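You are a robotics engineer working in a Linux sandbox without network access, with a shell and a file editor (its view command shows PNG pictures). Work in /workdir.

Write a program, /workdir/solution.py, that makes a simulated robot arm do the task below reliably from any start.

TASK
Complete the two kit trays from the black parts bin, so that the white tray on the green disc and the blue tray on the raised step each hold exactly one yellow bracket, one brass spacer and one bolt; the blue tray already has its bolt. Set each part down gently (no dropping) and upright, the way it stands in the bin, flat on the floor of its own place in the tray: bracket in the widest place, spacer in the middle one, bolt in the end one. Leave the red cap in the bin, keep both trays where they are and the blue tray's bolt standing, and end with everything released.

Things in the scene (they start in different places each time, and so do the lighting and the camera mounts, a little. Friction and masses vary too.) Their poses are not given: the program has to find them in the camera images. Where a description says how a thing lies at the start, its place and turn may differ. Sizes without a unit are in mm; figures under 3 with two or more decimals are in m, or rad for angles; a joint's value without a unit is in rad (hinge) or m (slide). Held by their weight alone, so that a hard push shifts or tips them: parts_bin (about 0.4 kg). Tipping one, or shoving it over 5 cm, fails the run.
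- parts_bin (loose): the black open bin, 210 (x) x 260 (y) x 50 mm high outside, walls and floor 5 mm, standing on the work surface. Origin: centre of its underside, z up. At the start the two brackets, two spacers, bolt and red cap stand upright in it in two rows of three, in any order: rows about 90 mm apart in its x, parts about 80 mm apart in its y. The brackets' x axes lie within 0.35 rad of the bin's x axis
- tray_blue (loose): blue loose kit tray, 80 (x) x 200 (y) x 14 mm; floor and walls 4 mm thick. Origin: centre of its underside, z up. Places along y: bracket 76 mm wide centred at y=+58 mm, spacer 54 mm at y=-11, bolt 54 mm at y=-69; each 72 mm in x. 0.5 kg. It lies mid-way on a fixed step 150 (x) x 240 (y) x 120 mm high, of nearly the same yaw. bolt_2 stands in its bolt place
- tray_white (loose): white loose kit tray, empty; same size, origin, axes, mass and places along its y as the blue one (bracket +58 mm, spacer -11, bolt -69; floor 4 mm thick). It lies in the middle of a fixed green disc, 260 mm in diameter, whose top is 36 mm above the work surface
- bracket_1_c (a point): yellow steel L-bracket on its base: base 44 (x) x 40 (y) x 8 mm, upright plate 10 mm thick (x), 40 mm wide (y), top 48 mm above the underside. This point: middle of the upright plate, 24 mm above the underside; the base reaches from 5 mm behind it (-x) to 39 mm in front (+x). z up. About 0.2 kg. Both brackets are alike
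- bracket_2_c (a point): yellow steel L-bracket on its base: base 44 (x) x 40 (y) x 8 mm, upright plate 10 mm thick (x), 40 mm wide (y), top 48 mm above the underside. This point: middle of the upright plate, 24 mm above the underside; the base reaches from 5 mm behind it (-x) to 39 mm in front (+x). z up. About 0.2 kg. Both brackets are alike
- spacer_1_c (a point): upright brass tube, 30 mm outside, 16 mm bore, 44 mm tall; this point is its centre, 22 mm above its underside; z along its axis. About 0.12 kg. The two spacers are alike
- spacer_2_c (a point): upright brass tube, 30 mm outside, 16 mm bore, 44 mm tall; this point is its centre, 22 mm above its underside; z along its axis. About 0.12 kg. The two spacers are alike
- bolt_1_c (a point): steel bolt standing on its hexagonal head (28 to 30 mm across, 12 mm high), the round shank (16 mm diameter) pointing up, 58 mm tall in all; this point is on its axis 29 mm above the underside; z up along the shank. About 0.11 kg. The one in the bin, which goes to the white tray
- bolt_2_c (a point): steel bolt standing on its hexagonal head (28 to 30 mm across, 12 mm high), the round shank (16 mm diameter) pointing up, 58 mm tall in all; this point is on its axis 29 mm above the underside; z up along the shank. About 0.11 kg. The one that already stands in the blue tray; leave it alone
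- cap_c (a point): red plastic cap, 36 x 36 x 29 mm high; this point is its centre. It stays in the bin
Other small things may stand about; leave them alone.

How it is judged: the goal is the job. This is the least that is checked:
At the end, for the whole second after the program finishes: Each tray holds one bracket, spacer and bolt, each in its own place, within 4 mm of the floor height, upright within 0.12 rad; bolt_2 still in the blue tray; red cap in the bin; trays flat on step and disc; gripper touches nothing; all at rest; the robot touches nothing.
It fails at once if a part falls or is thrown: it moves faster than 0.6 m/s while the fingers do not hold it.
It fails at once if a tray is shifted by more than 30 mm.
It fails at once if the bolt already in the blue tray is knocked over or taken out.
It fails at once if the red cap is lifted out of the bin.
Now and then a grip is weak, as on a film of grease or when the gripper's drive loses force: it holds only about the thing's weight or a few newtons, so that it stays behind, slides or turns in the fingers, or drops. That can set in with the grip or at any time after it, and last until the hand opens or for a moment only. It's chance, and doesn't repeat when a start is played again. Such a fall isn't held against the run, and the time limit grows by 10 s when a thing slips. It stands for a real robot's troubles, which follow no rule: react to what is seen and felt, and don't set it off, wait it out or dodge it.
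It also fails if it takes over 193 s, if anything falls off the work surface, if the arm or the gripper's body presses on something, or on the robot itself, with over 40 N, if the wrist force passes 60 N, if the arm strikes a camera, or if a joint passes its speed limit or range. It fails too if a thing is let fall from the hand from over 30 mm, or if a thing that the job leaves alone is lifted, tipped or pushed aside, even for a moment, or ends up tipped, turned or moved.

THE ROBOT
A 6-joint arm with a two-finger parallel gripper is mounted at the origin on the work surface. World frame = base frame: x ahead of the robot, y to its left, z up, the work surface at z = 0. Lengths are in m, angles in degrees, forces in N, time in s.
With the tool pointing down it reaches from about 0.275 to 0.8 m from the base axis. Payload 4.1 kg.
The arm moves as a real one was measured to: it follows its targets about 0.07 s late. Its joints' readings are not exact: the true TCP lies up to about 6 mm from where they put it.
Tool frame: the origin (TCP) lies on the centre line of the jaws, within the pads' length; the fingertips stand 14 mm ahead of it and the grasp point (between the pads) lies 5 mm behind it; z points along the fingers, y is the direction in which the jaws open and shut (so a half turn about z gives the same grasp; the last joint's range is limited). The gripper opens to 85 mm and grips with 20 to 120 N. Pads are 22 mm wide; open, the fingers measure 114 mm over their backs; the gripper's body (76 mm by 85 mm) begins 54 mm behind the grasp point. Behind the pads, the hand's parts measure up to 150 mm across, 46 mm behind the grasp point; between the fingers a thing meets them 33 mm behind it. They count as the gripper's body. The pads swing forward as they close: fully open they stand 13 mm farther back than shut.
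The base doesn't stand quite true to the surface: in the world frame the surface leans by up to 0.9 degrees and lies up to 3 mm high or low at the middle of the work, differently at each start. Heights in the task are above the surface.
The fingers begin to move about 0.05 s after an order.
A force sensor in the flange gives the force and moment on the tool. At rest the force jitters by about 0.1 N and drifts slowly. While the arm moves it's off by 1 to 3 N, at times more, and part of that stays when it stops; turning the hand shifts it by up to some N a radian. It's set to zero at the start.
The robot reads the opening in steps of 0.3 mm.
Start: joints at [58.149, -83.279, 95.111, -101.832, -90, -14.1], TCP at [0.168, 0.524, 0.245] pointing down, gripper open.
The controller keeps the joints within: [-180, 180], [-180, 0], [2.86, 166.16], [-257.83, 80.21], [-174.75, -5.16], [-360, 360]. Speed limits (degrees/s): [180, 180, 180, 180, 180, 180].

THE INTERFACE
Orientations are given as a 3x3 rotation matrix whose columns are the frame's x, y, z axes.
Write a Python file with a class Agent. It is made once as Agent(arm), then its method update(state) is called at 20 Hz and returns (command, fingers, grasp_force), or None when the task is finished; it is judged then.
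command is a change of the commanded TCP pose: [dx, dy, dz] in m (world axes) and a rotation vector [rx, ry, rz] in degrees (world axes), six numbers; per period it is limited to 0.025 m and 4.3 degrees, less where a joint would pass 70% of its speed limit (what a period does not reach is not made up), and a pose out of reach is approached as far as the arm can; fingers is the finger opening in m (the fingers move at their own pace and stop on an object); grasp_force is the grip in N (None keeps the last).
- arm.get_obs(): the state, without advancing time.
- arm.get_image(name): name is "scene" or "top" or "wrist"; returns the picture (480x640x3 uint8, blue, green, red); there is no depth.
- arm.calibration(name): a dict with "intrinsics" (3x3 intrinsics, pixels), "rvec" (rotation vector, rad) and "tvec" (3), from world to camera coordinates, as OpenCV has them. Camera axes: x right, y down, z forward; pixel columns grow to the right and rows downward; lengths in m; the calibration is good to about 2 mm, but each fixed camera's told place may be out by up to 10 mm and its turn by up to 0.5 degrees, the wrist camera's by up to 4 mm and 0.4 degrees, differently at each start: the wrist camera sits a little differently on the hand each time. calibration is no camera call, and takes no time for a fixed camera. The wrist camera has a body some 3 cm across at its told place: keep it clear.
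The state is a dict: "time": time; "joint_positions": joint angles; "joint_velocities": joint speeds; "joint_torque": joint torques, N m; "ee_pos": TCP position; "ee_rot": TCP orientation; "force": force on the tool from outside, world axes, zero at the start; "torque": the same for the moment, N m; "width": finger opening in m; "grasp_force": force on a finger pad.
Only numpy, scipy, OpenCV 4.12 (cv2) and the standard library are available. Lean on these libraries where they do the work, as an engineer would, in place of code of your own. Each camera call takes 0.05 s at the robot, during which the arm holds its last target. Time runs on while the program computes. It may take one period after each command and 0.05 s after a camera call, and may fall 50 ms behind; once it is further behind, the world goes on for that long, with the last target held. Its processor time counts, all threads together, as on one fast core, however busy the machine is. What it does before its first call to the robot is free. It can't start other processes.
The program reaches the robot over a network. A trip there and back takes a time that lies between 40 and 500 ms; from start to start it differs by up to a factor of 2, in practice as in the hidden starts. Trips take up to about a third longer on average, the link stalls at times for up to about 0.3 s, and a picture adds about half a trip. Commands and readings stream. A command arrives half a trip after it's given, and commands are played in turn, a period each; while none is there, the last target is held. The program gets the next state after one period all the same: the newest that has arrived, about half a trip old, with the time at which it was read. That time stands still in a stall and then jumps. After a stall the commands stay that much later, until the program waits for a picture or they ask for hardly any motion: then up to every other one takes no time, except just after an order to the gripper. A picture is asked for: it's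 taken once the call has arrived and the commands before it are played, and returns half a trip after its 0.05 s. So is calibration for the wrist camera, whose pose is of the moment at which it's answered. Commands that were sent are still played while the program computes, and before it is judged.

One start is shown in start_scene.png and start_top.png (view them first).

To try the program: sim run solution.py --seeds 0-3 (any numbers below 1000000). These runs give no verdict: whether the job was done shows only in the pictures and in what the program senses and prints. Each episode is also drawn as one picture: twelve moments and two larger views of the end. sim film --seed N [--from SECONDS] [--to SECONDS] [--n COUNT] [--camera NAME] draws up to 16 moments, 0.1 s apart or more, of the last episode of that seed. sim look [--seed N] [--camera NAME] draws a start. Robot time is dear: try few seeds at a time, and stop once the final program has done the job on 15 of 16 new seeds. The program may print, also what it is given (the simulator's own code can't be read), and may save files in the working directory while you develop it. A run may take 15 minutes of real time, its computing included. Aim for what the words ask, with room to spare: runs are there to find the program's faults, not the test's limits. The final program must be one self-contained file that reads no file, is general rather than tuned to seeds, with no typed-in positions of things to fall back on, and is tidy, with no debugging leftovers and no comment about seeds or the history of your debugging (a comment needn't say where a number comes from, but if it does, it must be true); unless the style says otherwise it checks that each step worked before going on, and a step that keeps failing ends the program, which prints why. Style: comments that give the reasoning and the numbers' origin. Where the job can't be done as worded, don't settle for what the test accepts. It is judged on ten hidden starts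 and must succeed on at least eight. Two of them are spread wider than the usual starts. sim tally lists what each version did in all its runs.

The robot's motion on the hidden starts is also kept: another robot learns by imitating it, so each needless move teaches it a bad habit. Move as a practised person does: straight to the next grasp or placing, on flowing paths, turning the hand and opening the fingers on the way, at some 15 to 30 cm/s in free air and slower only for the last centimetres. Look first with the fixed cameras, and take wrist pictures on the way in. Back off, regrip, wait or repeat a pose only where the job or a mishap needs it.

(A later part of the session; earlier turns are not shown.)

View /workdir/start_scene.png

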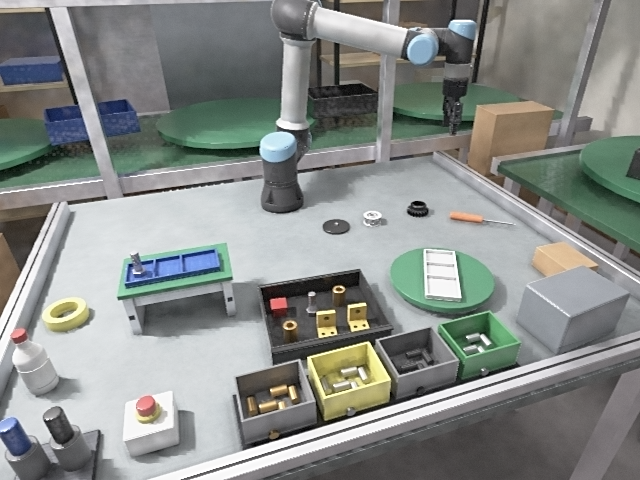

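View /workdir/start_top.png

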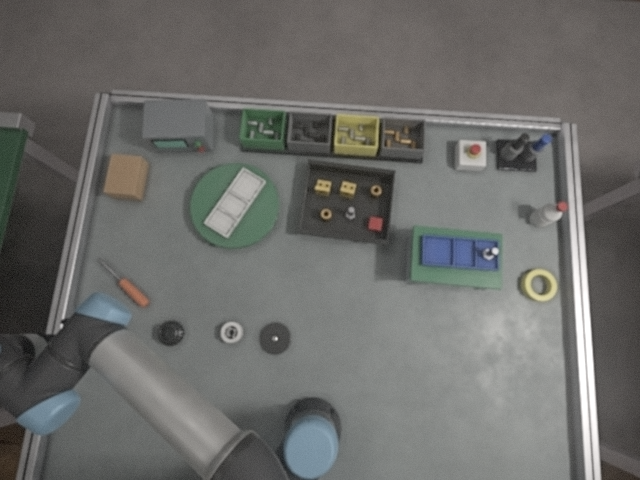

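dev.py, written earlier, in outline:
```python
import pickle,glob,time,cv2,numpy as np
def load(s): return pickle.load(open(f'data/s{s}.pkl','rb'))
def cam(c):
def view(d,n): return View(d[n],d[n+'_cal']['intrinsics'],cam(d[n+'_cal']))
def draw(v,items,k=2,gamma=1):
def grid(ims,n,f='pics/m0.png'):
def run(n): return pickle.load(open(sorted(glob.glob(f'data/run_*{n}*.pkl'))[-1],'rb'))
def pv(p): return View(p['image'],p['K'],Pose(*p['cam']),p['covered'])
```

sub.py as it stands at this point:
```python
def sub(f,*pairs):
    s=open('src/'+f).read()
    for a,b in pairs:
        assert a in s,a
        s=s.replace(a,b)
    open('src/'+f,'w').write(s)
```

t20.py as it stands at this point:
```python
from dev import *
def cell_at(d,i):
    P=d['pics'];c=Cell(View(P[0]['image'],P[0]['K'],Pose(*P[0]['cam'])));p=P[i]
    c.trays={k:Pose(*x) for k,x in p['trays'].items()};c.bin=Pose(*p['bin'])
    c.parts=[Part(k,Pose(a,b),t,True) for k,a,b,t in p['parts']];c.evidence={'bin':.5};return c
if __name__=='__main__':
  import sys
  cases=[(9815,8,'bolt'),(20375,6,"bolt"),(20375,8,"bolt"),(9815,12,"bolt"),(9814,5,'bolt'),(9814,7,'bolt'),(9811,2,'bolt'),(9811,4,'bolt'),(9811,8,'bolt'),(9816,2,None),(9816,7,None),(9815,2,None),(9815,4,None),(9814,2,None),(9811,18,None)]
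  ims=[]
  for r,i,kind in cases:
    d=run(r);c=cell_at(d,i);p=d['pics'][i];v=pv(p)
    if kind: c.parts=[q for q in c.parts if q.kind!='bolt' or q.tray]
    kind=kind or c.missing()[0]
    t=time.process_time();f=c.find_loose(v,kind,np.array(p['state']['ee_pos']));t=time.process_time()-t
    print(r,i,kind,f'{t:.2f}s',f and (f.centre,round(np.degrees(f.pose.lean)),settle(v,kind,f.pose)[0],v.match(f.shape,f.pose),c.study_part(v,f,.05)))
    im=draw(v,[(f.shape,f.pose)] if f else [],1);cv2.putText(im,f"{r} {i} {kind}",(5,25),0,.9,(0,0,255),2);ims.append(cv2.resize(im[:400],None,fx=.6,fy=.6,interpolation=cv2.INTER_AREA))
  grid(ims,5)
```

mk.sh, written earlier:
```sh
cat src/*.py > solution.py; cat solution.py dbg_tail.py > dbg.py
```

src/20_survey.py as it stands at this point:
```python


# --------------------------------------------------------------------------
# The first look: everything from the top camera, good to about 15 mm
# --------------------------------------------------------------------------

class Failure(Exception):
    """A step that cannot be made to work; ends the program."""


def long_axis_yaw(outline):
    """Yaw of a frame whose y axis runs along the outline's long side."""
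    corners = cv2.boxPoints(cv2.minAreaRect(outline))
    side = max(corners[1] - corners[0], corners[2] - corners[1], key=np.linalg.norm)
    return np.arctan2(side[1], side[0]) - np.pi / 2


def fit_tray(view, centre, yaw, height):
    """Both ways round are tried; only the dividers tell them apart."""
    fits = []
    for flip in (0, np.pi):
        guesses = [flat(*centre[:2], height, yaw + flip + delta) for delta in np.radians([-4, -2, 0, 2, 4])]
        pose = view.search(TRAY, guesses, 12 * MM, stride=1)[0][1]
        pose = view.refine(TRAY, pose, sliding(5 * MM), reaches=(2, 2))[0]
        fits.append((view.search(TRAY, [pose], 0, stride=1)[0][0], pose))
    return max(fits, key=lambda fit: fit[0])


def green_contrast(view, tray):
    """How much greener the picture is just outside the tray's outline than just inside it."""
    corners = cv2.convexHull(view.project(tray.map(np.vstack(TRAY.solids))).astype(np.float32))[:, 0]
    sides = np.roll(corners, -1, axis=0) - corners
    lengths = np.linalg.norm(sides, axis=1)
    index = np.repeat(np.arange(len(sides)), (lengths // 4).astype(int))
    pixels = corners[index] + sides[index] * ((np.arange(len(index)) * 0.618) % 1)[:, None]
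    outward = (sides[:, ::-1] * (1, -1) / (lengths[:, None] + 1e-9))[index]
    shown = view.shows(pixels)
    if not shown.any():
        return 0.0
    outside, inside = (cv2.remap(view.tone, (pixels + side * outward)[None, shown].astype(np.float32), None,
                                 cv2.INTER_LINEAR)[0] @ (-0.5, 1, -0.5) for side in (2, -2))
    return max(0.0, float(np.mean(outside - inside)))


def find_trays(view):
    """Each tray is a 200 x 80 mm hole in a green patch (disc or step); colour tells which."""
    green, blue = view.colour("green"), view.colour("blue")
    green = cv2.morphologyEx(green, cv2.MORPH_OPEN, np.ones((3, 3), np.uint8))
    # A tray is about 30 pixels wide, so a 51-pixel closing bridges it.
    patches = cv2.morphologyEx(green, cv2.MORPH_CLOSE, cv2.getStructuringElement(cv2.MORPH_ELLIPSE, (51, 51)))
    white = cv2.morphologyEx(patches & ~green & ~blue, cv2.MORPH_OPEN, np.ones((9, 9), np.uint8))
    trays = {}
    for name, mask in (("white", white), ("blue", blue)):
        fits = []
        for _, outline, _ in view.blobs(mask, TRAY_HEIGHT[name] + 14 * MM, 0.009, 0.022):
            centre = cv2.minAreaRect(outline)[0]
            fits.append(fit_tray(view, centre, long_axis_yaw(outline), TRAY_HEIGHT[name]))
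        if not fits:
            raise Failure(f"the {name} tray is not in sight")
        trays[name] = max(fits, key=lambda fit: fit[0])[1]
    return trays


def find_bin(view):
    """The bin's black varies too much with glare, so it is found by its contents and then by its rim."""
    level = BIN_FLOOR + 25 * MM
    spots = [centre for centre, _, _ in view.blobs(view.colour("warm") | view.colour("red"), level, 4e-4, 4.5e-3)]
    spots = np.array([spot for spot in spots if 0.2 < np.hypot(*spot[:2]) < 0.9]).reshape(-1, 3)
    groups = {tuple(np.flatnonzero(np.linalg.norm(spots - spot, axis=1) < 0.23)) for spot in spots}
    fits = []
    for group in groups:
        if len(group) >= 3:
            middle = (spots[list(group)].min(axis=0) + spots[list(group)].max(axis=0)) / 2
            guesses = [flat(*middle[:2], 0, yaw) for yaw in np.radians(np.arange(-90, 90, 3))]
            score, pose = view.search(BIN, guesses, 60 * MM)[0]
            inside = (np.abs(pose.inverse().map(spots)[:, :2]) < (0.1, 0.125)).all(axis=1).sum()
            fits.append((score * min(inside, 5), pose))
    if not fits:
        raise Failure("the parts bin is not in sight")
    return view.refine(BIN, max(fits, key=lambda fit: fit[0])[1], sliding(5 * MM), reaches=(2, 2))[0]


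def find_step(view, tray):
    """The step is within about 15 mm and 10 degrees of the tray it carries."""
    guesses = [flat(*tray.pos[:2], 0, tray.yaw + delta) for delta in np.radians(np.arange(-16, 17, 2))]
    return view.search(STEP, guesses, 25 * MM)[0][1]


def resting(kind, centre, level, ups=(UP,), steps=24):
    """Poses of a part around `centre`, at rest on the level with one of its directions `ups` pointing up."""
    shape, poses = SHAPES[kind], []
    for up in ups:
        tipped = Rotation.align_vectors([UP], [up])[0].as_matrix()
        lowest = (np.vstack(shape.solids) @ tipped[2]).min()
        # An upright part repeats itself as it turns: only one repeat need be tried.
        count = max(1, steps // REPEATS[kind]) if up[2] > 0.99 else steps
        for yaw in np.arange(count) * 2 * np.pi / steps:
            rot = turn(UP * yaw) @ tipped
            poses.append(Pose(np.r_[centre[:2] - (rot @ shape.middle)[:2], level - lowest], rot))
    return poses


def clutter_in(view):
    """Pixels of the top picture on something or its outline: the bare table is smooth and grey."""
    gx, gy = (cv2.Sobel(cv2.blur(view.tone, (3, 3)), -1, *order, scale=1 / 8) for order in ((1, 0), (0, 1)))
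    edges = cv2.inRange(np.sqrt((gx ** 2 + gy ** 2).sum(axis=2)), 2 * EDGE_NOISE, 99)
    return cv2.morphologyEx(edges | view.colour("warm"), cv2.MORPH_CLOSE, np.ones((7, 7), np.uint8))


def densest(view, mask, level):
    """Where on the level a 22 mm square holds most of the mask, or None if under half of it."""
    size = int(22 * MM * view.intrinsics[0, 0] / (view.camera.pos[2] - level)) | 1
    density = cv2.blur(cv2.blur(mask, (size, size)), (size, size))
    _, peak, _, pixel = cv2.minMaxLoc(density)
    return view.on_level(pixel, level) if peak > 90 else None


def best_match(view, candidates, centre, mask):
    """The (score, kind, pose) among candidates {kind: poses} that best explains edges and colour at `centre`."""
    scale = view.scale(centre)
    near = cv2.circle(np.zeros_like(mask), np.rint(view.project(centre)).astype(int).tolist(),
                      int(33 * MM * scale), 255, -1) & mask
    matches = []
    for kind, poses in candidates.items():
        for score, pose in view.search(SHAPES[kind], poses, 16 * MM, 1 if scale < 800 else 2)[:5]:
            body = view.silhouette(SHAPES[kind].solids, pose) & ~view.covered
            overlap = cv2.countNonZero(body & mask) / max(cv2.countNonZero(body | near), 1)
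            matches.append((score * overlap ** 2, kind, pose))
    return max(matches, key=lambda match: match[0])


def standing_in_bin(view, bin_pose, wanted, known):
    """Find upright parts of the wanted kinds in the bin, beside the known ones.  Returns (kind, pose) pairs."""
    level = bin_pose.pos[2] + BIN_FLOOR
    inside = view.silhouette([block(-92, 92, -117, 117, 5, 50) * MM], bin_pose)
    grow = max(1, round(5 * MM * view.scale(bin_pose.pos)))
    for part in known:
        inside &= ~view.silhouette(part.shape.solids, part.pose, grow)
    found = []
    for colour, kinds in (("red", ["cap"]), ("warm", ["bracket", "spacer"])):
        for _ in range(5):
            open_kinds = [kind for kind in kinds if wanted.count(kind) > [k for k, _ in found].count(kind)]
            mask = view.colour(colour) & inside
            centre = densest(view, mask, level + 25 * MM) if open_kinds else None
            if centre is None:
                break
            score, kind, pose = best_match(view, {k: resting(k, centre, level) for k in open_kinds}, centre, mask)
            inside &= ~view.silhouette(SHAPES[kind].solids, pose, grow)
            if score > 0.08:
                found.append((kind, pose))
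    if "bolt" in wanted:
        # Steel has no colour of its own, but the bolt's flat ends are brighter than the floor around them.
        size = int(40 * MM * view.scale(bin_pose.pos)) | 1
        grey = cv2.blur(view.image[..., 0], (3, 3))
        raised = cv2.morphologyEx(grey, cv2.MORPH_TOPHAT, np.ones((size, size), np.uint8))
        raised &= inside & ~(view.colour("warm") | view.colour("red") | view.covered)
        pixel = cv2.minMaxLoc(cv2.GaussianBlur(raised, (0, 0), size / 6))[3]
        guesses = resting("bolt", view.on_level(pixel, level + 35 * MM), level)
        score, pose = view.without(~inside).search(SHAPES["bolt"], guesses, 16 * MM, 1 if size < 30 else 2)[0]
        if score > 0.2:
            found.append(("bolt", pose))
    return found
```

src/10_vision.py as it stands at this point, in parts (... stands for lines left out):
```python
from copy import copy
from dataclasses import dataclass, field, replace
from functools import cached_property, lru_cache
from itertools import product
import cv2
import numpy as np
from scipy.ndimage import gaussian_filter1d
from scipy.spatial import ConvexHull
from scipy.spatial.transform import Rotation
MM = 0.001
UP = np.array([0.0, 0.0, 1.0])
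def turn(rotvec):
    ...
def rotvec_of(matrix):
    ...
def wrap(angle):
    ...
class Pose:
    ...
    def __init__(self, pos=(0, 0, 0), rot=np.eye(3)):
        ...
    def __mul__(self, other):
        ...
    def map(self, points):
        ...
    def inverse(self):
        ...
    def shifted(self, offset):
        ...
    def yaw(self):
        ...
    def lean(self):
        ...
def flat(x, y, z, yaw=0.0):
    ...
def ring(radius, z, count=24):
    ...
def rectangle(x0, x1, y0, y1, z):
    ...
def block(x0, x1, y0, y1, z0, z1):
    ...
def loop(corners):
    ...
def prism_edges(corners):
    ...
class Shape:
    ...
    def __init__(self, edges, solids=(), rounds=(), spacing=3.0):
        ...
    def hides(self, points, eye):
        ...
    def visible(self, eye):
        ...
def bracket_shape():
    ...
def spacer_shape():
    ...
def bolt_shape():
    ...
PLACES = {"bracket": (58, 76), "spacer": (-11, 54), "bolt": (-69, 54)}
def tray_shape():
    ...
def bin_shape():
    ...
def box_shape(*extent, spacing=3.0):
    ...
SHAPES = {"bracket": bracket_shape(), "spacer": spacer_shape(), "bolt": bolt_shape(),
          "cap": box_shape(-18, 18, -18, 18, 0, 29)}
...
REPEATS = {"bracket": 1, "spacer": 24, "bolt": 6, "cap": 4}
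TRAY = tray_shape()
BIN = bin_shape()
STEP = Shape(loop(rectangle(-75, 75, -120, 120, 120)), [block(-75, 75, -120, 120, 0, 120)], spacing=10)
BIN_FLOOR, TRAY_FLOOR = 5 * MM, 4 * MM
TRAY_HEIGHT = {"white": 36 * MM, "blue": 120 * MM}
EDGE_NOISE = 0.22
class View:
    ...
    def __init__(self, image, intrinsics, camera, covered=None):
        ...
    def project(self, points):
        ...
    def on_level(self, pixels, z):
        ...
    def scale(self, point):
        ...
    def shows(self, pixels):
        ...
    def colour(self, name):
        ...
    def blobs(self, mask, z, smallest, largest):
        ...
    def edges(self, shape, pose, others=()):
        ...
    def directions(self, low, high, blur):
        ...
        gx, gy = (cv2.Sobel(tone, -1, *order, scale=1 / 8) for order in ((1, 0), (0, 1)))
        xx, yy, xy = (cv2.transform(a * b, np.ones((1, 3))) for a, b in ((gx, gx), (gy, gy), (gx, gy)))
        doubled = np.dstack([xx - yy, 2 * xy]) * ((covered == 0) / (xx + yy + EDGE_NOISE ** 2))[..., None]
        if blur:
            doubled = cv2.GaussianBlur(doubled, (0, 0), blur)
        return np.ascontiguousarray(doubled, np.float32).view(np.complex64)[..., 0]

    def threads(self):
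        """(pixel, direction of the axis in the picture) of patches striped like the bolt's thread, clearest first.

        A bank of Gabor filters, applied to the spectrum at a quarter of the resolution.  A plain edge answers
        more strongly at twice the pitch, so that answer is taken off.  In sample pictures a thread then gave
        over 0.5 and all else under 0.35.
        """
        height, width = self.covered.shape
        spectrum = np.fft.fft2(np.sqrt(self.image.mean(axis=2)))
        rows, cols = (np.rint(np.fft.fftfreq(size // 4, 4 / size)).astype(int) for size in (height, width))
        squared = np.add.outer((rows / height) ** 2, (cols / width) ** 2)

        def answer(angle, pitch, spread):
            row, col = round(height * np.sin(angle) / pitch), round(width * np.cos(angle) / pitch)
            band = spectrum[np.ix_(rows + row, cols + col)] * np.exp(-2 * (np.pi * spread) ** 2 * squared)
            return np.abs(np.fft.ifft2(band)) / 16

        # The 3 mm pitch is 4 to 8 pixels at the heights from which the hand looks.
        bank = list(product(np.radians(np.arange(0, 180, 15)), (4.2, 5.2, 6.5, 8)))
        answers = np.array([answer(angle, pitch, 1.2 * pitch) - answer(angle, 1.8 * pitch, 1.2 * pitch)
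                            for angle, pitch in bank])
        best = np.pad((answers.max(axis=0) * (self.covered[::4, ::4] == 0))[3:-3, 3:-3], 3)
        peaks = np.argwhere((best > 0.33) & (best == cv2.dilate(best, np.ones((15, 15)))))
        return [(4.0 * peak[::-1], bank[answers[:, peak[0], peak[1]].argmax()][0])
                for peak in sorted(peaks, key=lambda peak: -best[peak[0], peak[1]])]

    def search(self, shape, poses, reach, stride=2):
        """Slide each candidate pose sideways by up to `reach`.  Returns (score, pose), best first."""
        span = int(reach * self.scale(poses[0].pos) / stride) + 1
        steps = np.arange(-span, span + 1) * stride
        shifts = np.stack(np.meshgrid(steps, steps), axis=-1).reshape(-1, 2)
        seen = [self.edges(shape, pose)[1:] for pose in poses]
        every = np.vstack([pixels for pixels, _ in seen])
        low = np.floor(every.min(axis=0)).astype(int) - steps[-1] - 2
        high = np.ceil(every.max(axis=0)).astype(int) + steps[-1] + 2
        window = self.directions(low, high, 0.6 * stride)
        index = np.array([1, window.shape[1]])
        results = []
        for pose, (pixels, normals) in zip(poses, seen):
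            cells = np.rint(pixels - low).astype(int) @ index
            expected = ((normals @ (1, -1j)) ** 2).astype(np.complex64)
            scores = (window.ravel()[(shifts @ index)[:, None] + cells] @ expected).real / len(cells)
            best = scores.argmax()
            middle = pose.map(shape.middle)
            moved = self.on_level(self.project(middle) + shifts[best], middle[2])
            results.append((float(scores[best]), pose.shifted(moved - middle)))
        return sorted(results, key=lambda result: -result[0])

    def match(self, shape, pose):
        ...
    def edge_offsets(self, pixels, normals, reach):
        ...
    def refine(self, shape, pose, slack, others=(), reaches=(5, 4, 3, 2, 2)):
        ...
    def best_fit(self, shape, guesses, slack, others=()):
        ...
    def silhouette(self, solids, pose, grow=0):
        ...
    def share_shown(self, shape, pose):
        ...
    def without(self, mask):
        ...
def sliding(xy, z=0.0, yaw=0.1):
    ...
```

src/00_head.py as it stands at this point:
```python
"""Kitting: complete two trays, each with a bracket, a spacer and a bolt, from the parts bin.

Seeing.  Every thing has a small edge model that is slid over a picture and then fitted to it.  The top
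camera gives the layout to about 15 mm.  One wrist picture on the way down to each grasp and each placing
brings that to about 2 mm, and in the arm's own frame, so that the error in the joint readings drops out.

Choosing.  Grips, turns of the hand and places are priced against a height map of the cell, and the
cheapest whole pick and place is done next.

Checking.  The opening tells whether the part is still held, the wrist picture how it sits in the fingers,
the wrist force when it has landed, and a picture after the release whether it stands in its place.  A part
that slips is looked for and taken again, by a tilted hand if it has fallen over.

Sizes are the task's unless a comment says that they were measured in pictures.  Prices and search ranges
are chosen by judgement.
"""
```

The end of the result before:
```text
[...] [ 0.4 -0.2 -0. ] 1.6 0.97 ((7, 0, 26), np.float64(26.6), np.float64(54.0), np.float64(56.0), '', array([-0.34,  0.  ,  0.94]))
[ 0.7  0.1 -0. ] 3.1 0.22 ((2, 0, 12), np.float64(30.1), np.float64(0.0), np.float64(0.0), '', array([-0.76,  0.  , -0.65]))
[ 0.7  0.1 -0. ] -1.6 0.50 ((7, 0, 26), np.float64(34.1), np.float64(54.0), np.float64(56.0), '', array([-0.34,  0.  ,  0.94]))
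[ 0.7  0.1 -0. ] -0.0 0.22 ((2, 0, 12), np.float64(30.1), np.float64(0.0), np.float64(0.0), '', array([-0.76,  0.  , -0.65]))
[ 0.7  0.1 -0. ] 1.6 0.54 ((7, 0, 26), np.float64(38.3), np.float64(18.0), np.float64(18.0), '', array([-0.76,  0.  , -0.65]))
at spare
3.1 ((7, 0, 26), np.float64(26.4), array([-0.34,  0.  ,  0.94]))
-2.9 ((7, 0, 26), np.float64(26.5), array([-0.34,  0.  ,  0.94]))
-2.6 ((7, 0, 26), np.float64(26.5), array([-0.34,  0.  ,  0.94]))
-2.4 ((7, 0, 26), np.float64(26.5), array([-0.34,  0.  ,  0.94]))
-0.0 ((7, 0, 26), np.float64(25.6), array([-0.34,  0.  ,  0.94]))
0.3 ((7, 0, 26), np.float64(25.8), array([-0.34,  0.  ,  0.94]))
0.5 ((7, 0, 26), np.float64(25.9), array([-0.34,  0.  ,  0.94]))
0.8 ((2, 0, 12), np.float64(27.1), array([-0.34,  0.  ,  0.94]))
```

```bash
cd /workdir && sh mk.sh && awk 'length>120' solution.py; cat > ends.py <<'E'
import sys,glob,os,cv2,numpy as np
ims=[]
for s in sys.argv[1:]:
    f=max(glob.glob(f'pics/film_*_{s}.png'),key=os.path.getmtime);im=cv2.imread(f)
    w=cv2.resize(im[675:,:600],(400,300),interpolation=cv2.INTER_AREA);t=cv2.resize(im[760:1030,660:1170],(566,300),interpolation=cv2.INTER_CUBIC)
    x=np.hstack([w,t]);cv2.putText(x,s,(410,25),0,.9,(0,0,255),2);ims.append(x)
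while len(ims)%2: ims.append(ims[0]*0)
cv2.imwrite('pics/ends.png',np.vstack([np.hstack(ims[i:i+2]) for i in range(0,len(ims),2)]))
E
sim run solution.py --seeds 200-203 2>&1 | grep -v drawn; python3 ends.py 200 201 202 203; sim tally | tail -1
```

View /workdir/pics/ends.png

```text
seed 200: ran (46.33 s, 0.57 s of it while the program computed)
  peaks (forces smoothed over 0.04 s; joint_speed as a share of its limit): {'wrist_N': 15.1, 'joint_speed': 0.54}
  printed:
      11.0 s  spacer set down in the white tray
      17.9 s  bolt set down in the white tray
      26.1 s  spacer set down in the blue tray
      35.1 s  bracket set down in the white tray
      44.2 s  bracket set down in the blue tray
      45.0 s  both trays are complete
seed 201: ran (42.02 s, 0.72 s of it while the program computed)
  peaks (forces smoothed over 0.04 s; joint_speed as a share of its limit): {'wrist_N': 9.94, 'joint_speed': 0.38}
  printed:
       9.1 s  spacer set down in the white tray
      16.9 s  bolt set down in the white tray
      24.9 s  spacer set down in the blue tray
      32.4 s  bracket set down in the blue tray
      39.9 s  bracket set down in the white tray
      40.7 s  both trays are complete
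seed 202: ran (42.32 s, 0.49 s of it while the program computed)
  peaks (forces smoothed over 0.04 s; joint_speed as a share of its limit): {'wrist_N': 18.41, 'joint_speed': 0.23}
  printed:
       9.3 s  spacer set down in the blue tray
      16.6 s  spacer set down in the white tray
      25.1 s  bolt set down in the white tray
      32.9 s  bracket set down in the blue tray
      40.2 s  bracket set down in the white tray
      41.0 s  both trays are complete
seed 203: ran (46.21 s, 0.53 s of it while the program computed)
  peaks (forces smoothed over 0.04 s; joint_speed as a share of its limit): {'wrist_N': 14.6, 'joint_speed': 0.46}
  printed:
      10.1 s  spacer set down in the white tray
      18.9 s  bolt set down in the white tray
      27.1 s  spacer set down in the blue tray
      35.6 s  bracket set down in the blue tray
      43.9 s  bracket set down in the white tray
      44.9 s  both trays are complete
4 run
version 14, solution.py as it stands: 4 runs, on seeds 200-203; peak wrist force 18 N, highest fall 0 mm, largest shift of a thing to be left alone 0 mm
```

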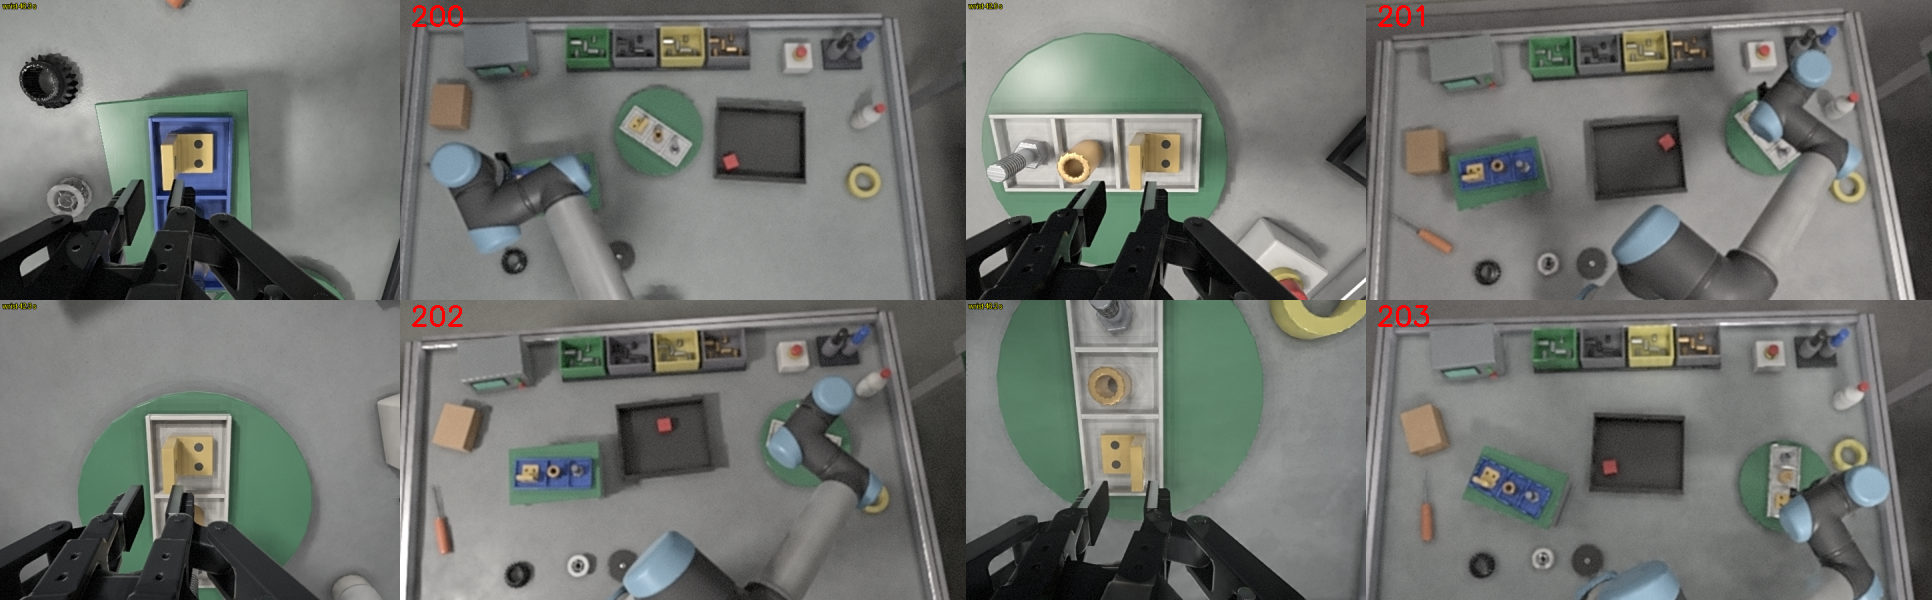

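```bash
cd /workdir && sim run solution.py --seeds 204-209 2>&1 | grep -v drawn; python3 ends.py 204 205 206 207 208 209; sim tally | tail -1
```

View /workdir/pics/ends.png

```text
seed 204: ran (42.63 s, 0.62 s of it while the program computed)
  peaks (forces smoothed over 0.04 s; joint_speed as a share of its limit): {'wrist_N': 14.36, 'joint_speed': 0.52}
  printed:
      10.3 s  spacer set down in the blue tray
      18.3 s  spacer set down in the white tray
      25.5 s  bolt set down in the white tray
      33.2 s  bracket set down in the blue tray
      40.5 s  bracket set down in the white tray
      41.3 s  both trays are complete
seed 205: ran (47.56 s, 0.68 s of it while the program computed)
  peaks (forces smoothed over 0.04 s; joint_speed as a share of its limit): {'wrist_N': 18.03, 'joint_speed': 0.47}
  printed:
       9.3 s  spacer set down in the blue tray
      19.5 s  bracket set down in the blue tray
      29.3 s  bolt set down in the white tray
      36.5 s  spacer set down in the white tray
      45.5 s  bracket set down in the white tray
      46.2 s  both trays are complete
seed 206: ran (42.93 s, 0.55 s of it while the program computed)
  peaks (forces smoothed over 0.04 s; joint_speed as a share of its limit): {'wrist_N': 11.21, 'joint_speed': 0.43}
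  printed:
       9.5 s  spacer set down in the blue tray
      17.5 s  bracket set down in the blue tray
      26.2 s  spacer set down in the white tray
      33.3 s  bolt set down in the white tray
      40.8 s  bracket set down in the white tray
      41.6 s  both trays are complete
seed 207: ran (51.02 s, 0.57 s of it while the program computed)
  peaks (forces smoothed over 0.04 s; joint_speed as a share of its limit): {'wrist_N': 13.31, 'joint_speed': 0.27}
  printed:
      10.5 s  bolt set down in the white tray
      21.5 s  spacer set down in the white tray
      32.3 s  bracket set down in the white tray
      42.0 s  spacer set down in the blue tray
      49.0 s  bracket set down in the blue tray
      49.7 s  both trays are complete
seed 208: ran (45.97 s, 0.53 s of it while the program computed)
  peaks (forces smoothed over 0.04 s; joint_speed as a share of its limit): {'wrist_N': 10.73, 'joint_speed': 0.42}
  printed:
       9.9 s  spacer set down in the white tray
      18.6 s  bolt set down in the white tray
      26.9 s  spacer set down in the blue tray
      34.6 s  bracket set down in the blue tray
      43.8 s  bracket set down in the white tray
      44.6 s  both trays are complete
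seed 209: ran (52.99 s, 0.57 s of it while the program computed)
  peaks (forces smoothed over 0.04 s; joint_speed as a share of its limit): {'wrist_N': 16.09, 'joint_speed': 0.55}
  printed:
      11.3 s  spacer set down in the white tray
      22.8 s  bolt set down in the white tray
      33.6 s  bracket set down in the white tray
      42.5 s  spacer set down in the blue tray
      50.8 s  bracket set down in the blue tray
      51.6 s  both trays are complete
6 run
version 14, solution.py as it stands: 10 runs, on seeds 200-209; peak wrist force 18 N, highest fall 0 mm, largest shift of a thing to be left alone 0 mm
```

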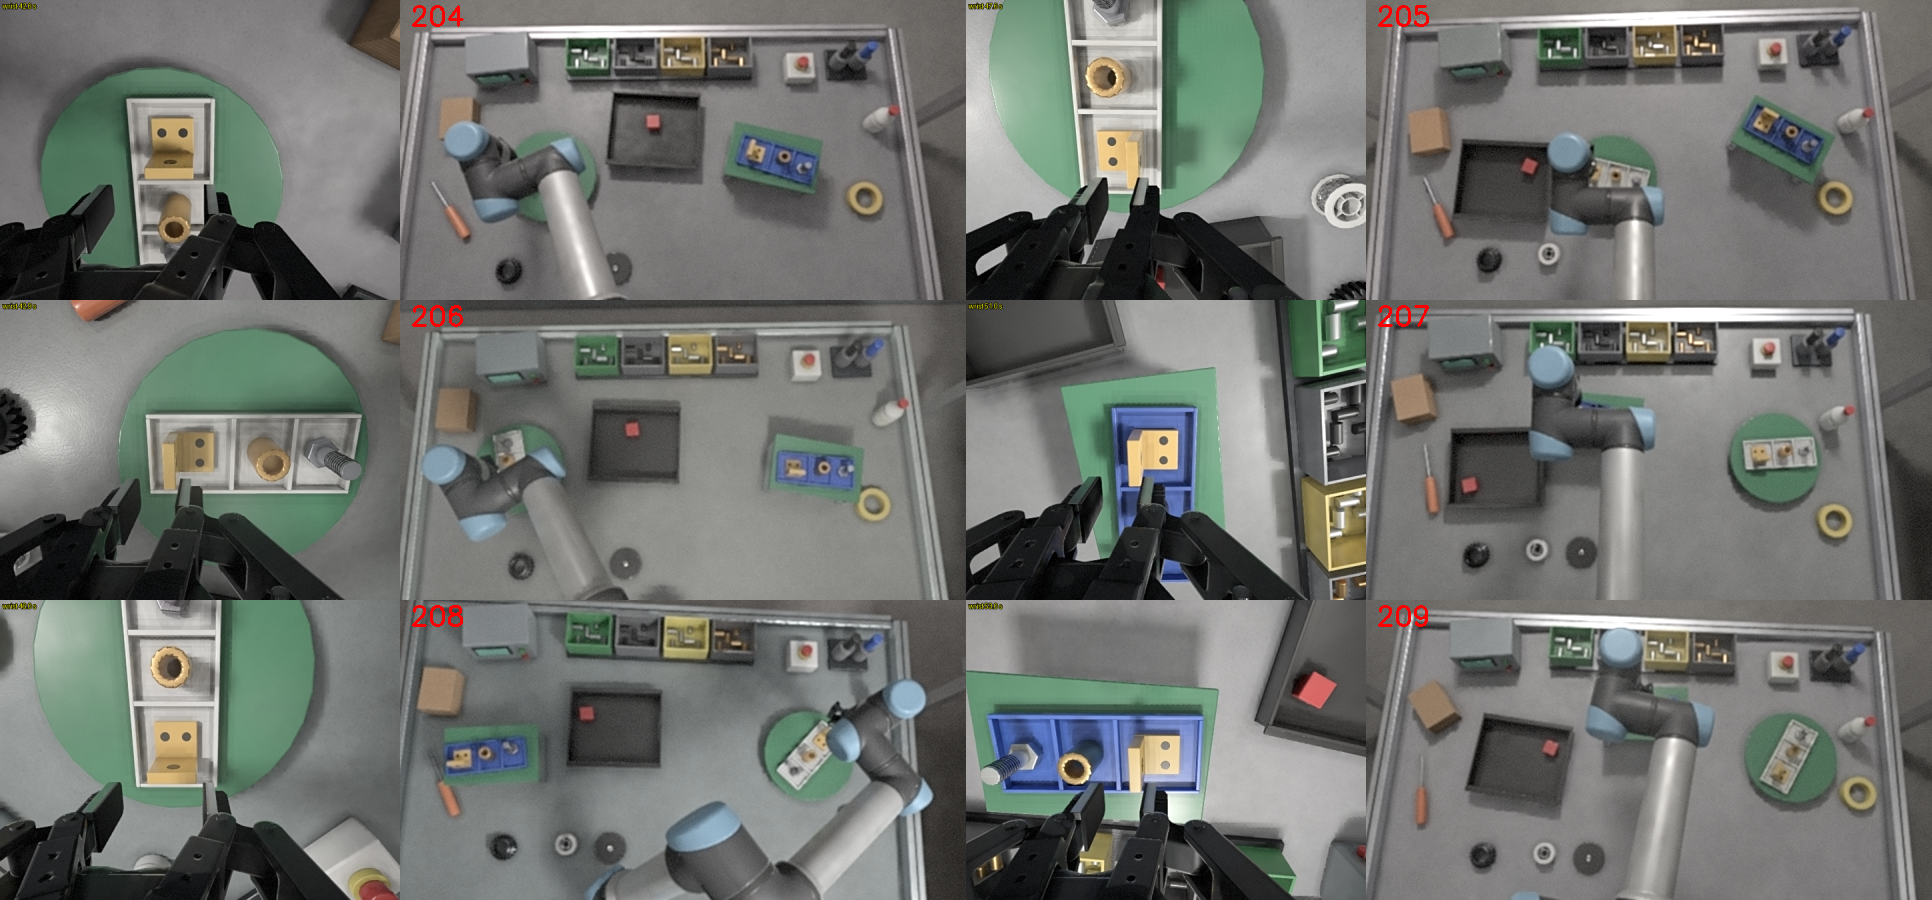

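```bash
cd /workdir && time sim look --seed 300 --camera top; cat t1.py | head -30; python3 - <<'E'
from dev import *
a=load(3)['top'];b=cv2.imread('data/look_top_3.png');print(a.shape,b.shape,np.abs(a.astype(int)-b).mean() if a.shape==b.shape else '')
C=[cam(load(s)['top_cal']) for s in range(24)];print(np.std([c.pos for c in C],0),np.mean([c.pos for c in C],0),[load(s)['top_cal']['intrinsics'][0,0].round() for s in range(5)])
E
```

```text
picture: /workdir/pics/look_52.png
from dev import *
ims=[]
for s in range(24):
    v=view(load(s),'top');t=time.time();tr=find_trays(v);b=find_bin(v);st=find_step(v,tr['blue']);t1=time.time()
    P=standing_in_bin(v,b,['cap','bolt']+['bracket','spacer']*2,[]);t2=time.time()
    r=tr['blue'].inverse()*st
    print(s,len(P),r.pos[:2]*1000,round(np.degrees(r.yaw)),round(t1-t,2),round(t2-t1,2))
    x,y=(v.project(b.pos+UP*.03)*3).astype(int)
    ims.append(draw(v,[(BIN,b),(STEP,st)]+[(SHAPES[k],p) for k,p in P],3)[y-145:y+145,x-165:x+165])
grid(ims,6)
(480, 640, 3) (480, 640, 3) 3.1564930555555555
[0.0168 0.0142 0.0095] [ 0.2623 -0.002   1.2502] [np.float64(423.0), np.float64(423.0), np.float64(423.0), np.float64(423.0), np.float64(423.0)]

real	0m1.787s
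user	0m0.029s
sys	0m0.000s
```

```bash
cd /workdir && mkdir -p looks && for s in $(seq 300 399); do p=$(sim look --seed $s --camera top | sed 's/picture: //'); cp $p looks/$s.png; done; cat > t27.py <<'E'
from dev import *
D=[load(s)['top_cal'] for s in range(24)];C=[cam(c) for c in D]
mean=Pose(np.mean([c.pos for c in C],0),Rotation.from_matrix([c.rot for c in C]).mean().as_matrix())
ims=[];R=[]
for s in range(300,400):
    v=View(cv2.imread(f'looks/{s}.png'),D[0]['intrinsics'],mean)
    try: c=Cell(v)
    except Failure as e: print(s,e);ims.append(cv2.putText(v.image.copy(),str(s),(5,30),0,1,(0,0,255),2));continue
    sc=[v.match(TRAY,t) for t in c.trays.values()]+[v.match(BIN,c.bin),v.match(STEP,c.step),v.match(SHAPES['bolt'],c.parts[-1].pose)]
    fl=[v.match(TRAY,t)-v.match(TRAY,v.refine(TRAY,v.search(TRAY,[t*flat(0,0,0,np.pi)],6*MM,1)[0][1],sliding(5*MM),reaches=(2,2))[0]) for t in c.trays.values()]
    R.append(sc+fl)
    if c.missing() or min(sc[:3])<0.35 or min(fl)<0.02:
        print(s,c.missing(),np.round(sc,2),np.round(fl,3));ims.append(cv2.putText(draw(v,[(TRAY,t) for t in c.trays.values()]+[(BIN,c.bin)]+[(p.shape,p.pose) for p in c.parts],2)[200:680,300:1100],str(s),(5,30),0,1,(0,0,255),2)[:480,80:720].copy())
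print(np.percentile(R,[0,5,50],axis=0))
if ims: grid(ims[:9],3)
E
python3 t27.py
```

```text
372 [] [0.59 0.59 0.73 0.77 0.19] [ 0.064 -0.008]
393 [] [0.53 0.59 0.73 0.57 0.38] [0.014 0.055]
[[ 0.529   0.5034  0.5618  0.3942  0.1893  0.0137 -0.0077]
 [ 0.5927  0.5389  0.5973  0.5354  0.2903  0.0329  0.0427]
 [ 0.7041  0.6417  0.7033  0.6918  0.4046  0.0904  0.1077]]
```

View /workdir/pics/m0.png

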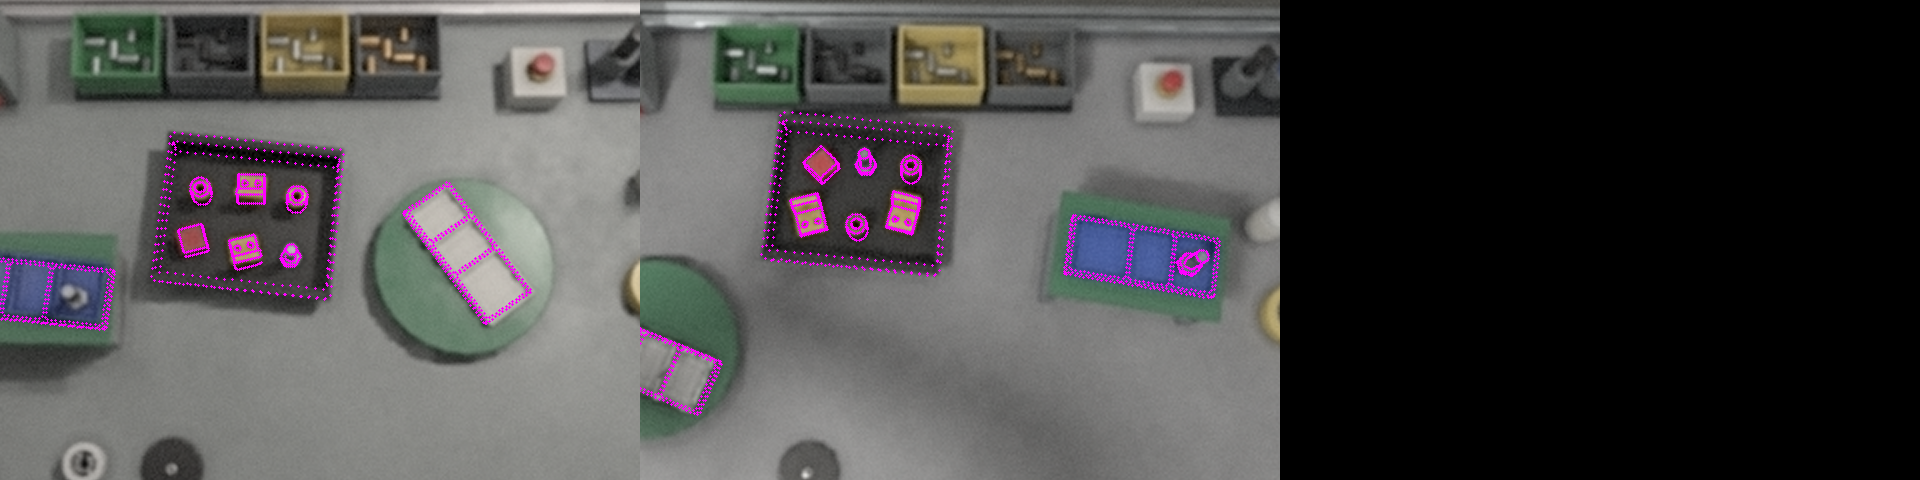

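```bash
cd /workdir && python3 - <<'E'
from sub import sub
sub('20_survey.py',
('''        trays[name] = max(fits, key=lambda fit: fit[0])[1]
    return trays''','''        trays[name] = max(fits, key=lambda fit: fit[0])[1]
    # The blue tray's bolt marks its end more surely than the dividers do: that end shows less blue.
    ways = trays["blue"], trays["blue"] * flat(0, 0, 0, np.pi)
    bolt_place = [block(-18, 18, -87, -51, 4, 30) * MM]
    trays["blue"] = min(ways, key=lambda way: cv2.mean(blue, view.silhouette(bolt_place, way))[0])
    return trays'''))
E
cat > t28.py <<'E'
from dev import *
D=[load(s)['top_cal'] for s in range(24)];C=[cam(c) for c in D]
mean=Pose(np.mean([c.pos for c in C],0),Rotation.from_matrix([c.rot for c in C]).mean().as_matrix())
R=[];W=[]
for s in list(range(24))+list(range(300,400)):
    v=view(load(s),'top') if s<24 else View(cv2.imread(f'looks/{s}.png'),D[0]['intrinsics'],mean)
    c=Cell(v);t=c.trays['blue'];bp=[block(-18,18,-87,-51,4,30)*MM]
    R.append([cv2.mean(v.colour('blue'),v.silhouette(bp,w))[0]/255 for w in (t,t*flat(0,0,0,np.pi))]+[v.match(SHAPES['bolt'],c.parts[-1].pose)])
    W.append([*c.bin.pos[:2],np.degrees(c.bin.yaw),*[np.hypot(*x.pos[:2]) for x in c.trays.values()]])
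print(np.percentile(R,[0,5,50,95,100],axis=0));print(np.percentile(W,[0,50,100],axis=0))
E
python3 t28.py
```

```text
[[0.1311 0.9055 0.2192]
 [0.4229 1.     0.2954]
 [0.5797 1.     0.4121]
 [0.687  1.     0.6018]
 [0.7669 1.     0.6879]]
[[  0.3549  -0.4303 -12.2221   0.4149   0.4285]
 [  0.4914  -0.0311  -0.1167   0.5789   0.5971]
 [  0.6274   0.4163  12.7494   0.7208   0.7208]]
```

```bash
cd /workdir && sed -i 's/^brings that to about 2 mm, and in/brings that to a few mm, and in/' src/00_head.py && python3 - <<'E'
from t20 import *
import textwrap
src=open('src/10_vision.py').read();a=src.index('    def threads');b=src.index('    def search(self')
code=textwrap.dedent(src[a:b]).replace('best > 0.33','best > 0.1').replace('return [(4.0 * peak[::-1], bank[answers[:, peak[0], peak[1]].argmax()][0])','return [((4*peak[::-1]).tolist(),round(float(best[peak[0],peak[1]]),2))');exec(code)
for r,i in [(9815,8),(9815,12),(9814,5),(9814,7),(9811,2),(9811,4),(9811,8),(9816,2),(20375,6),(20377,18),(32034,12),(15072,1),(15072,2),(15071,4)]:
    v=pv(run(r)['pics'][i]);v=v.without(cv2.dilate(v.covered,None,iterations=6));print(r,i,threads(v)[:3])
E
sed -n '1,22p;170,420p' src/70_agent.py
```

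```text
9815 8 [([416, 248], 0.68), ([508, 180], 0.23), ([244, 116], 0.18)]
9815 12 [([268, 320], 0.67), ([232, 364], 0.19), ([404, 264], 0.19)]
9814 5 [([316, 220], 0.48), ([588, 12], 0.15), ([528, 284], 0.14)]
9814 7 [([616, 32], 0.19), ([544, 28], 0.17), ([316, 12], 0.16)]
9811 2 [([276, 240], 0.72), ([28, 112], 0.21), ([40, 40], 0.12)]
9811 4 [([548, 192], 0.68), ([280, 308], 0.16), ([236, 60], 0.16)]
9811 8 [([272, 288], 0.82)]
9816 2 [([200, 168], 0.61), ([452, 368], 0.13), ([428, 280], 0.12)]
20375 6 [([288, 236], 0.64), ([440, 120], 0.29), ([400, 164], 0.26)]
20377 18 [([276, 268], 0.64)]
32034 12 [([392, 160], 0.45), ([360, 228], 0.17)]
15072 1 [([128, 316], 0.23), ([508, 168], 0.21), ([592, 460], 0.19)]
15072 2 [([244, 348], 0.54), ([540, 320], 0.25), ([500, 420], 0.21)]
15071 4 [([388, 348], 0.15), ([220, 372], 0.15), ([424, 340], 0.13)]


# --------------------------------------------------------------------------
# The job
# --------------------------------------------------------------------------

# The gripper's least force is ten times a part's weight, and lets a part that lands early
# slide in the pads instead of loading the wrist.
GRIP_FORCE = 20.0
HOVER = 80 * MM         # height above a grasp or a placing from which the wrist picture is taken
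OVERVIEW = 155 * MM     # height of the hand above a floor from which it sees a whole bin
# As measured, a contact is reported LAG seconds after the order and builds up to 14 N per mm ordered through a
# held part, 30 N per mm on the fingertips.  These speeds in m/s keep it near 40 N at worst, of the 60 N allowed:
# CREEP on the fingertips, WARY through a part.
CREEP, WARY = 0.008, 0.016
LAG = 0.18
TOUCH = 3.0             # N that count as contact; creeping, the force is steady to about 1 N
BUMP = 9.0              # N that count as a collision; in motion the force is off by 3 N or more
MAX_TRIES = 16          # moves started, for the five that the job needs


class Agent:
        """Take back what was ordered beyond a contact, and `height` more."""
        yield self.command(Pose(np.r_[self.hand.pos[:2], self.measured.pos[2] + height], self.hand.rot))

    def wait_until(self, done, limit):
        start = self.state["time"]
        while not done() and self.state["time"] < start + limit:
            yield self.command(self.hand)

    def release(self, opening):
        self.opening = opening
        halfway = (self.state["width"] + opening) / 2
        yield from self.wait_until(lambda: self.state["width"] > halfway, 2.0)
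        if self.state["width"] <= halfway:
            raise Failure("the fingers do not open")

    def vantage(self, spot, height):
        """The hand pointing down from `height` above the floor at the spot, and clear of all around."""
        floor = self.cell.floors(spot).at(spot)
        around = self.cell.relief().at(spot + np.r_[ring(30 * MM, 0), ring(60 * MM, 0)]).max()
        spot = spot * np.clip(np.hypot(spot[0], spot[1]), 0.32, 0.76) / np.hypot(spot[0], spot[1])
        heading = tilt_and_heading(self.hand.rot)[1]
        return Pose(np.r_[spot[:2], max(floor + height, around + 45 * MM)], turn(UP * heading) @ DOWN)

    # ---- steps ----

    def approach(self, move):
        """Go to the move's part and look at it.  Returns the move planned afresh, or None."""
        part, cell = move.part, self.cell
        if part.upright:
            # The first picture of the bin is taken from higher up, to show all of the parts.
            hover = move.pick.shifted(UP * (HOVER if "bin" in cell.evidence else OVERVIEW - 30 * MM))
        else:
            hover = self.vantage(part.centre, HOVER + 25 * MM)
        yield from self.travel(hover, opening=move.opening)
        view = self.look()
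        known = part.close_up
        if cell.in_bin(part.centre):
            cell.study_bin(view, part)
        if known and not cell.study_part(view, part, tilt=0.0 if part.upright else 0.05):
            cell.lose(part, part.centre)
        if part not in cell.parts:
            self.report(f"no {part.kind} where one was expected")
            return None
        return plan(cell, [part], self.hand, self.wrist_angle)

    def reach_in(self, move):
        """Lower the open fingers around the part.  Returns whether they got there."""
        part, pick = move.part, move.pick
        if not self.lined_up(pick):
            yield from self.travel(pick.shifted(UP * 60 * MM), opening=move.opening)
        self.opening = move.opening
        # Between the heights `first` and `last` above the pick a fingertip might land on something: that
        # stretch is felt.  Beside a lying part it is the floor, whose height is only known to about 8 mm.
        first, last = (0.0, 0.0) if part.upright else (12 * MM, -5 * MM)
        relief = self.cell.relief(leave_out=part)
        tight = relief.margins([pick], move.opening)[0] < 4 or move.opening - move.width < 8 * MM
        fallen = any(other is not part and not other.upright and np.linalg.norm(other.centre - part.centre) < 70 * MM
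                     for other in self.cell.parts)
        top = part.pose.map(np.vstack(part.shape.solids))[:, 2].max()
        if tight or fallen:
            fingers = pick.map(np.vstack(hand_solids(move.opening)[0:6:3]))
            tops = np.r_[relief.widened[3].at(fingers), top] - fingers[:, 2].min()
            first = max(first, tops.max() + 3 * MM)
            if part.upright and not fallen:
                last = max(0.0, tops[tops > 0].min() - 5 * MM)
        bumped = self.bump_alarm()
        if not (yield from self.descend(pick.shifted(UP * first), CREEP if first else 0.0, bumped)):
            return False
        if not (first and (yield from self.feel_down(pick.pos[2], -last, CREEP, bumped))):
            return last <= 0 or (yield from self.descend(pick, alarm=bumped))
        if part.upright:
            # Stopped early, the grip still does if the pads have 7 mm of the part between them.
            yield from self.ease_off(0.5 * MM)
            return self.hand.pos[2] - fingertip(move.grip.width) * MM < top - 7 * MM
        # The fingertips advance 2 mm as they close.  If the floor is higher than it looked, so is the part.
        yield from self.ease_off(3 * MM)
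        higher = max(0.0, self.hand.pos[2] - pick.pos[2])
        if higher < 12 * MM:
            part.pose, move.stance = part.pose.shifted(UP * higher), move.stance.shifted(UP * higher)
        return higher < 12 * MM

    def grasp(self, move):
        """Take hold of the part.  Returns the move with the hold as it came about, or None."""
        part = move.part
        if (yield from self.reach_in(move)):
            self.opening = 0.0
            yield from self.wait_until(lambda: self.gripping(move) or not self.holding(move), 1.2)
            if abs(self.state["width"] - move.width) < 4 * MM:
                if part.kind == "spacer":
                    part.pose = move.stance     # the end that is to be its top
                return replace(move, stance=part.pose, hold=part.pose.inverse() * self.hand)
            self.report(f"the fingers closed to {self.state['width'] / MM:.0f} mm, not on the {part.kind}")
            yield from self.release(max(move.opening, self.state["width"] + 8 * MM))
        else:
            self.report(f"the hand met something on the way to the {part.kind}")
            yield from self.rise(20 * MM)
        part.failed.append(move.grip)
        self.cell.lose(part, part.centre)
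        return None

    def deliver(self, move):
        """Carry the part over and set it down."""
        part, cell = move.part, self.cell
        in_hand = as_grasped = move.hold.inverse()

        def slipped():
            return not self.holding(move)

        for _ in range(4):
            if not (yield from self.travel(move.put.shifted(UP * HOVER), part, in_hand, alarm=slipped)):
                break
            view = self.look()
            if slipped():
                break
            seen = find_in_hand(view, self.measured, self.state["width"], part.kind, in_hand)
            if seen:
                in_hand = self.reseated(part, in_hand, seen)
            if move.tray and not self.sight_tray(view, move, in_hand):
                # A tilted hand's camera may look past the tray: take it in from straight above.
                above = self.vantage(cell.trays[move.tray].pos, OVERVIEW)
                if not (yield from self.travel(above, part, in_hand, alarm=slipped)):
                    break
                if not self.sight_tray(self.look(), move, in_hand):
                    raise Failure(f"the {move.tray} tray is not where the top camera showed it")
            move = plan_put(cell, move, in_hand, self.hand, self.wrist_angle)
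            if not self.lined_up(move.put):
                continue
            # The part may yet slide a little; if the picture did not show it, it may have slid a lot.
            margin = (11 if seen else 28) * MM
            bumped = self.bump_alarm()
            if (yield from self.descend(move.put.shifted(UP * margin), WARY, lambda: slipped() or bumped())):
                # The floor may be lower than it looked, or the part may ride up unfelt in a weak grip,
                # until the fingertips themselves touch.
                slid = max(0.0, ((move.put * as_grasped).pos - (move.put * in_hand).pos)[2])
                touched = yield from self.feel_down(move.put.pos[2], slid + 11 * MM, WARY, bumped, slipped)
                if slipped():
                    break
                yield from self.let_go(move, in_hand, touched)
                return
            if slipped():
                break
            self.report(f"the {part.kind} landed early")
            yield from self.rise(10 * MM)
        else:
            raise Failure(f"the {part.kind} cannot be set down")
        self.report(f"the {part.kind} slipped out of the fingers")
        cell.lose(part, self.measured.pos)

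    def sight_tray(self, view, move, in_hand):
        """Refit the move's tray behind the held part.  Returns whether it has been seen from close, now or before."""
        held = view.silhouette(move.part.shape.solids, self.measured * in_hand, grow=6)
        return self.cell.study_tray(view.without(held), move.tray) or move.tray in self.cell.evidence

    def reseated(self, part, expected, seen):
        """The part's pose in the hand as seen, but for turns under 3 degrees, which come right as it lands."""
        middle = part.shape.middle
        shift, angle = np.linalg.norm(seen.map(middle) - expected.map(middle)), turns_between([seen], [expected])[0, 0]
        if shift > 4 * MM or angle > 0.05:
            self.report(f"the {part.kind} has slid {shift / MM:.0f} mm and turned {np.degrees(angle):.0f} degrees")
        return seen if angle > 0.05 else expected.shifted(seen.map(middle) - expected.map(middle))

    def let_go(self, move, in_hand, touched):
        """Open the fingers and see how the part stands."""
        part, cell = move.part, self.cell
        part.pose = move.put * in_hand
        if touched:
            # A late touch may be the fingertips', which would drag the part along as they open.
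            yield from self.ease_off((1.5 if self.measured.pos[2] < move.put.pos[2] - 5 * MM else 0.2) * MM)
        yield from self.release(move.opening)
        if cell.study_part(self.look(), part, tilt=0.05):
            cell.credit(part)
            if part.tray or not move.tray:
                self.report(f"{part.kind} set down " + (f"in the {part.tray} tray" if part.tray else "for a new grasp"))
                return
        self.report(f"the {part.kind} was not seen standing in its place")
        cell.lose(part, part.centre)

    def locate(self, lost, where):
        """Find a lost part: below where it went missing, at what is new in the top picture, then all around."""
        cell, kind = self.cell, lost.kind
        fallbacks = [cell.bin.pos, *(where + ring(0.16, 0, 4)), *(tray.pos for tray in cell.trays.values())]
        if np.linalg.norm((where - cell.bin.pos)[:2]) > 0.3:
            fallbacks.append(fallbacks.pop(0))
        visited, spot = [], where
        while spot is not None and len(visited) < 10:
            # Mostly it is right below, and the hand need not rise for a wider view.
            above = self.hand.pos[2] - cell.floors(spot).at(spot)
            height = OVERVIEW if visited else np.clip(above, HOVER + 30 * MM, OVERVIEW)
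            yield from self.travel(self.vantage(spot, height), opening=(STANDING_GRIPS[kind][0].width + 16) * MM)
            view = self.look()
            for name, tray in cell.trays.items():
                if view.share_shown(TRAY, tray) > 0.6:
                    cell.study_tray(view, name)
            part = lost
            in_sight = part.close_up and view.share_shown(part.shape, part.pose) > 0.8
            if not (in_sight and cell.study_part(view, part, tilt=0.05)):
                cell.check_others(view)
                part = cell.find_loose(view, kind, spot)
            if part:
                cell.parts.append(part)
                cell.credit(part)
                self.report(f"found the {kind} " + ("standing" if part.upright else "lying"))
                return
            visited.append(spot)
            spots = sorted(cell.newcomers(self.top_view(), kind), key=lambda new: np.linalg.norm(new - where))[:3]
            spot = next((new for new in spots + fallbacks
                         if np.linalg.norm((np.array(visited) - new)[:, :2], axis=1).min() > 50 * MM), None)
        raise Failure(f"the {kind} cannot be found")

    def work(self):
        self.hand = self.measured
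        cell = self.cell = Cell(self.top_view())
        self.calibrate()
        misses = 0
        for _ in range(MAX_TRIES):
            while cell.lost:
                part, where = cell.lost.pop()
                if part.kind in cell.missing():
                    yield from self.locate(part, where)
            if not cell.open_places():
                yield from self.rise(HOVER)
                cell.check_others(self.look())
                if not cell.lost:
                    self.report("both trays are complete")
                    return
                continue
            waiting = [part for part in cell.parts if part.movable and not part.tray]
            if not waiting:
                cell.lost.append((Part(cell.open_places()[0][1], cell.bin), cell.bin.pos))
                continue
            # A part that has got out of the bin or fallen over is dealt with while the hand is there.
            # If that has just failed twice, the others go first: they may be what is in the way.
            first = [part for part in waiting if (part.upright and cell.in_bin(part.centre)) == (misses >= 2)]
            move = first and plan(cell, first, self.hand, self.wrist_angle)
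            move = move or plan(cell, waiting, self.hand, self.wrist_angle)
            if not move:
                raise Failure("the hand finds no way to take the " + " or the ".join(part.kind for part in waiting))
            # After a mishap the hand may be over a part that it has just seen.
            offset = self.hand.pos - move.part.centre
            if not (move.part.close_up and np.hypot(offset[0], offset[1]) < 30 * MM and 50 * MM < offset[2] < 0.14):
                move = yield from self.approach(move)
            move = move and (yield from self.grasp(move))
            misses = 0 if move else misses + 1
            if move:
                yield from self.deliver(move)
        raise Failure(f"the trays are still not complete after {MAX_TRIES} tries")
```

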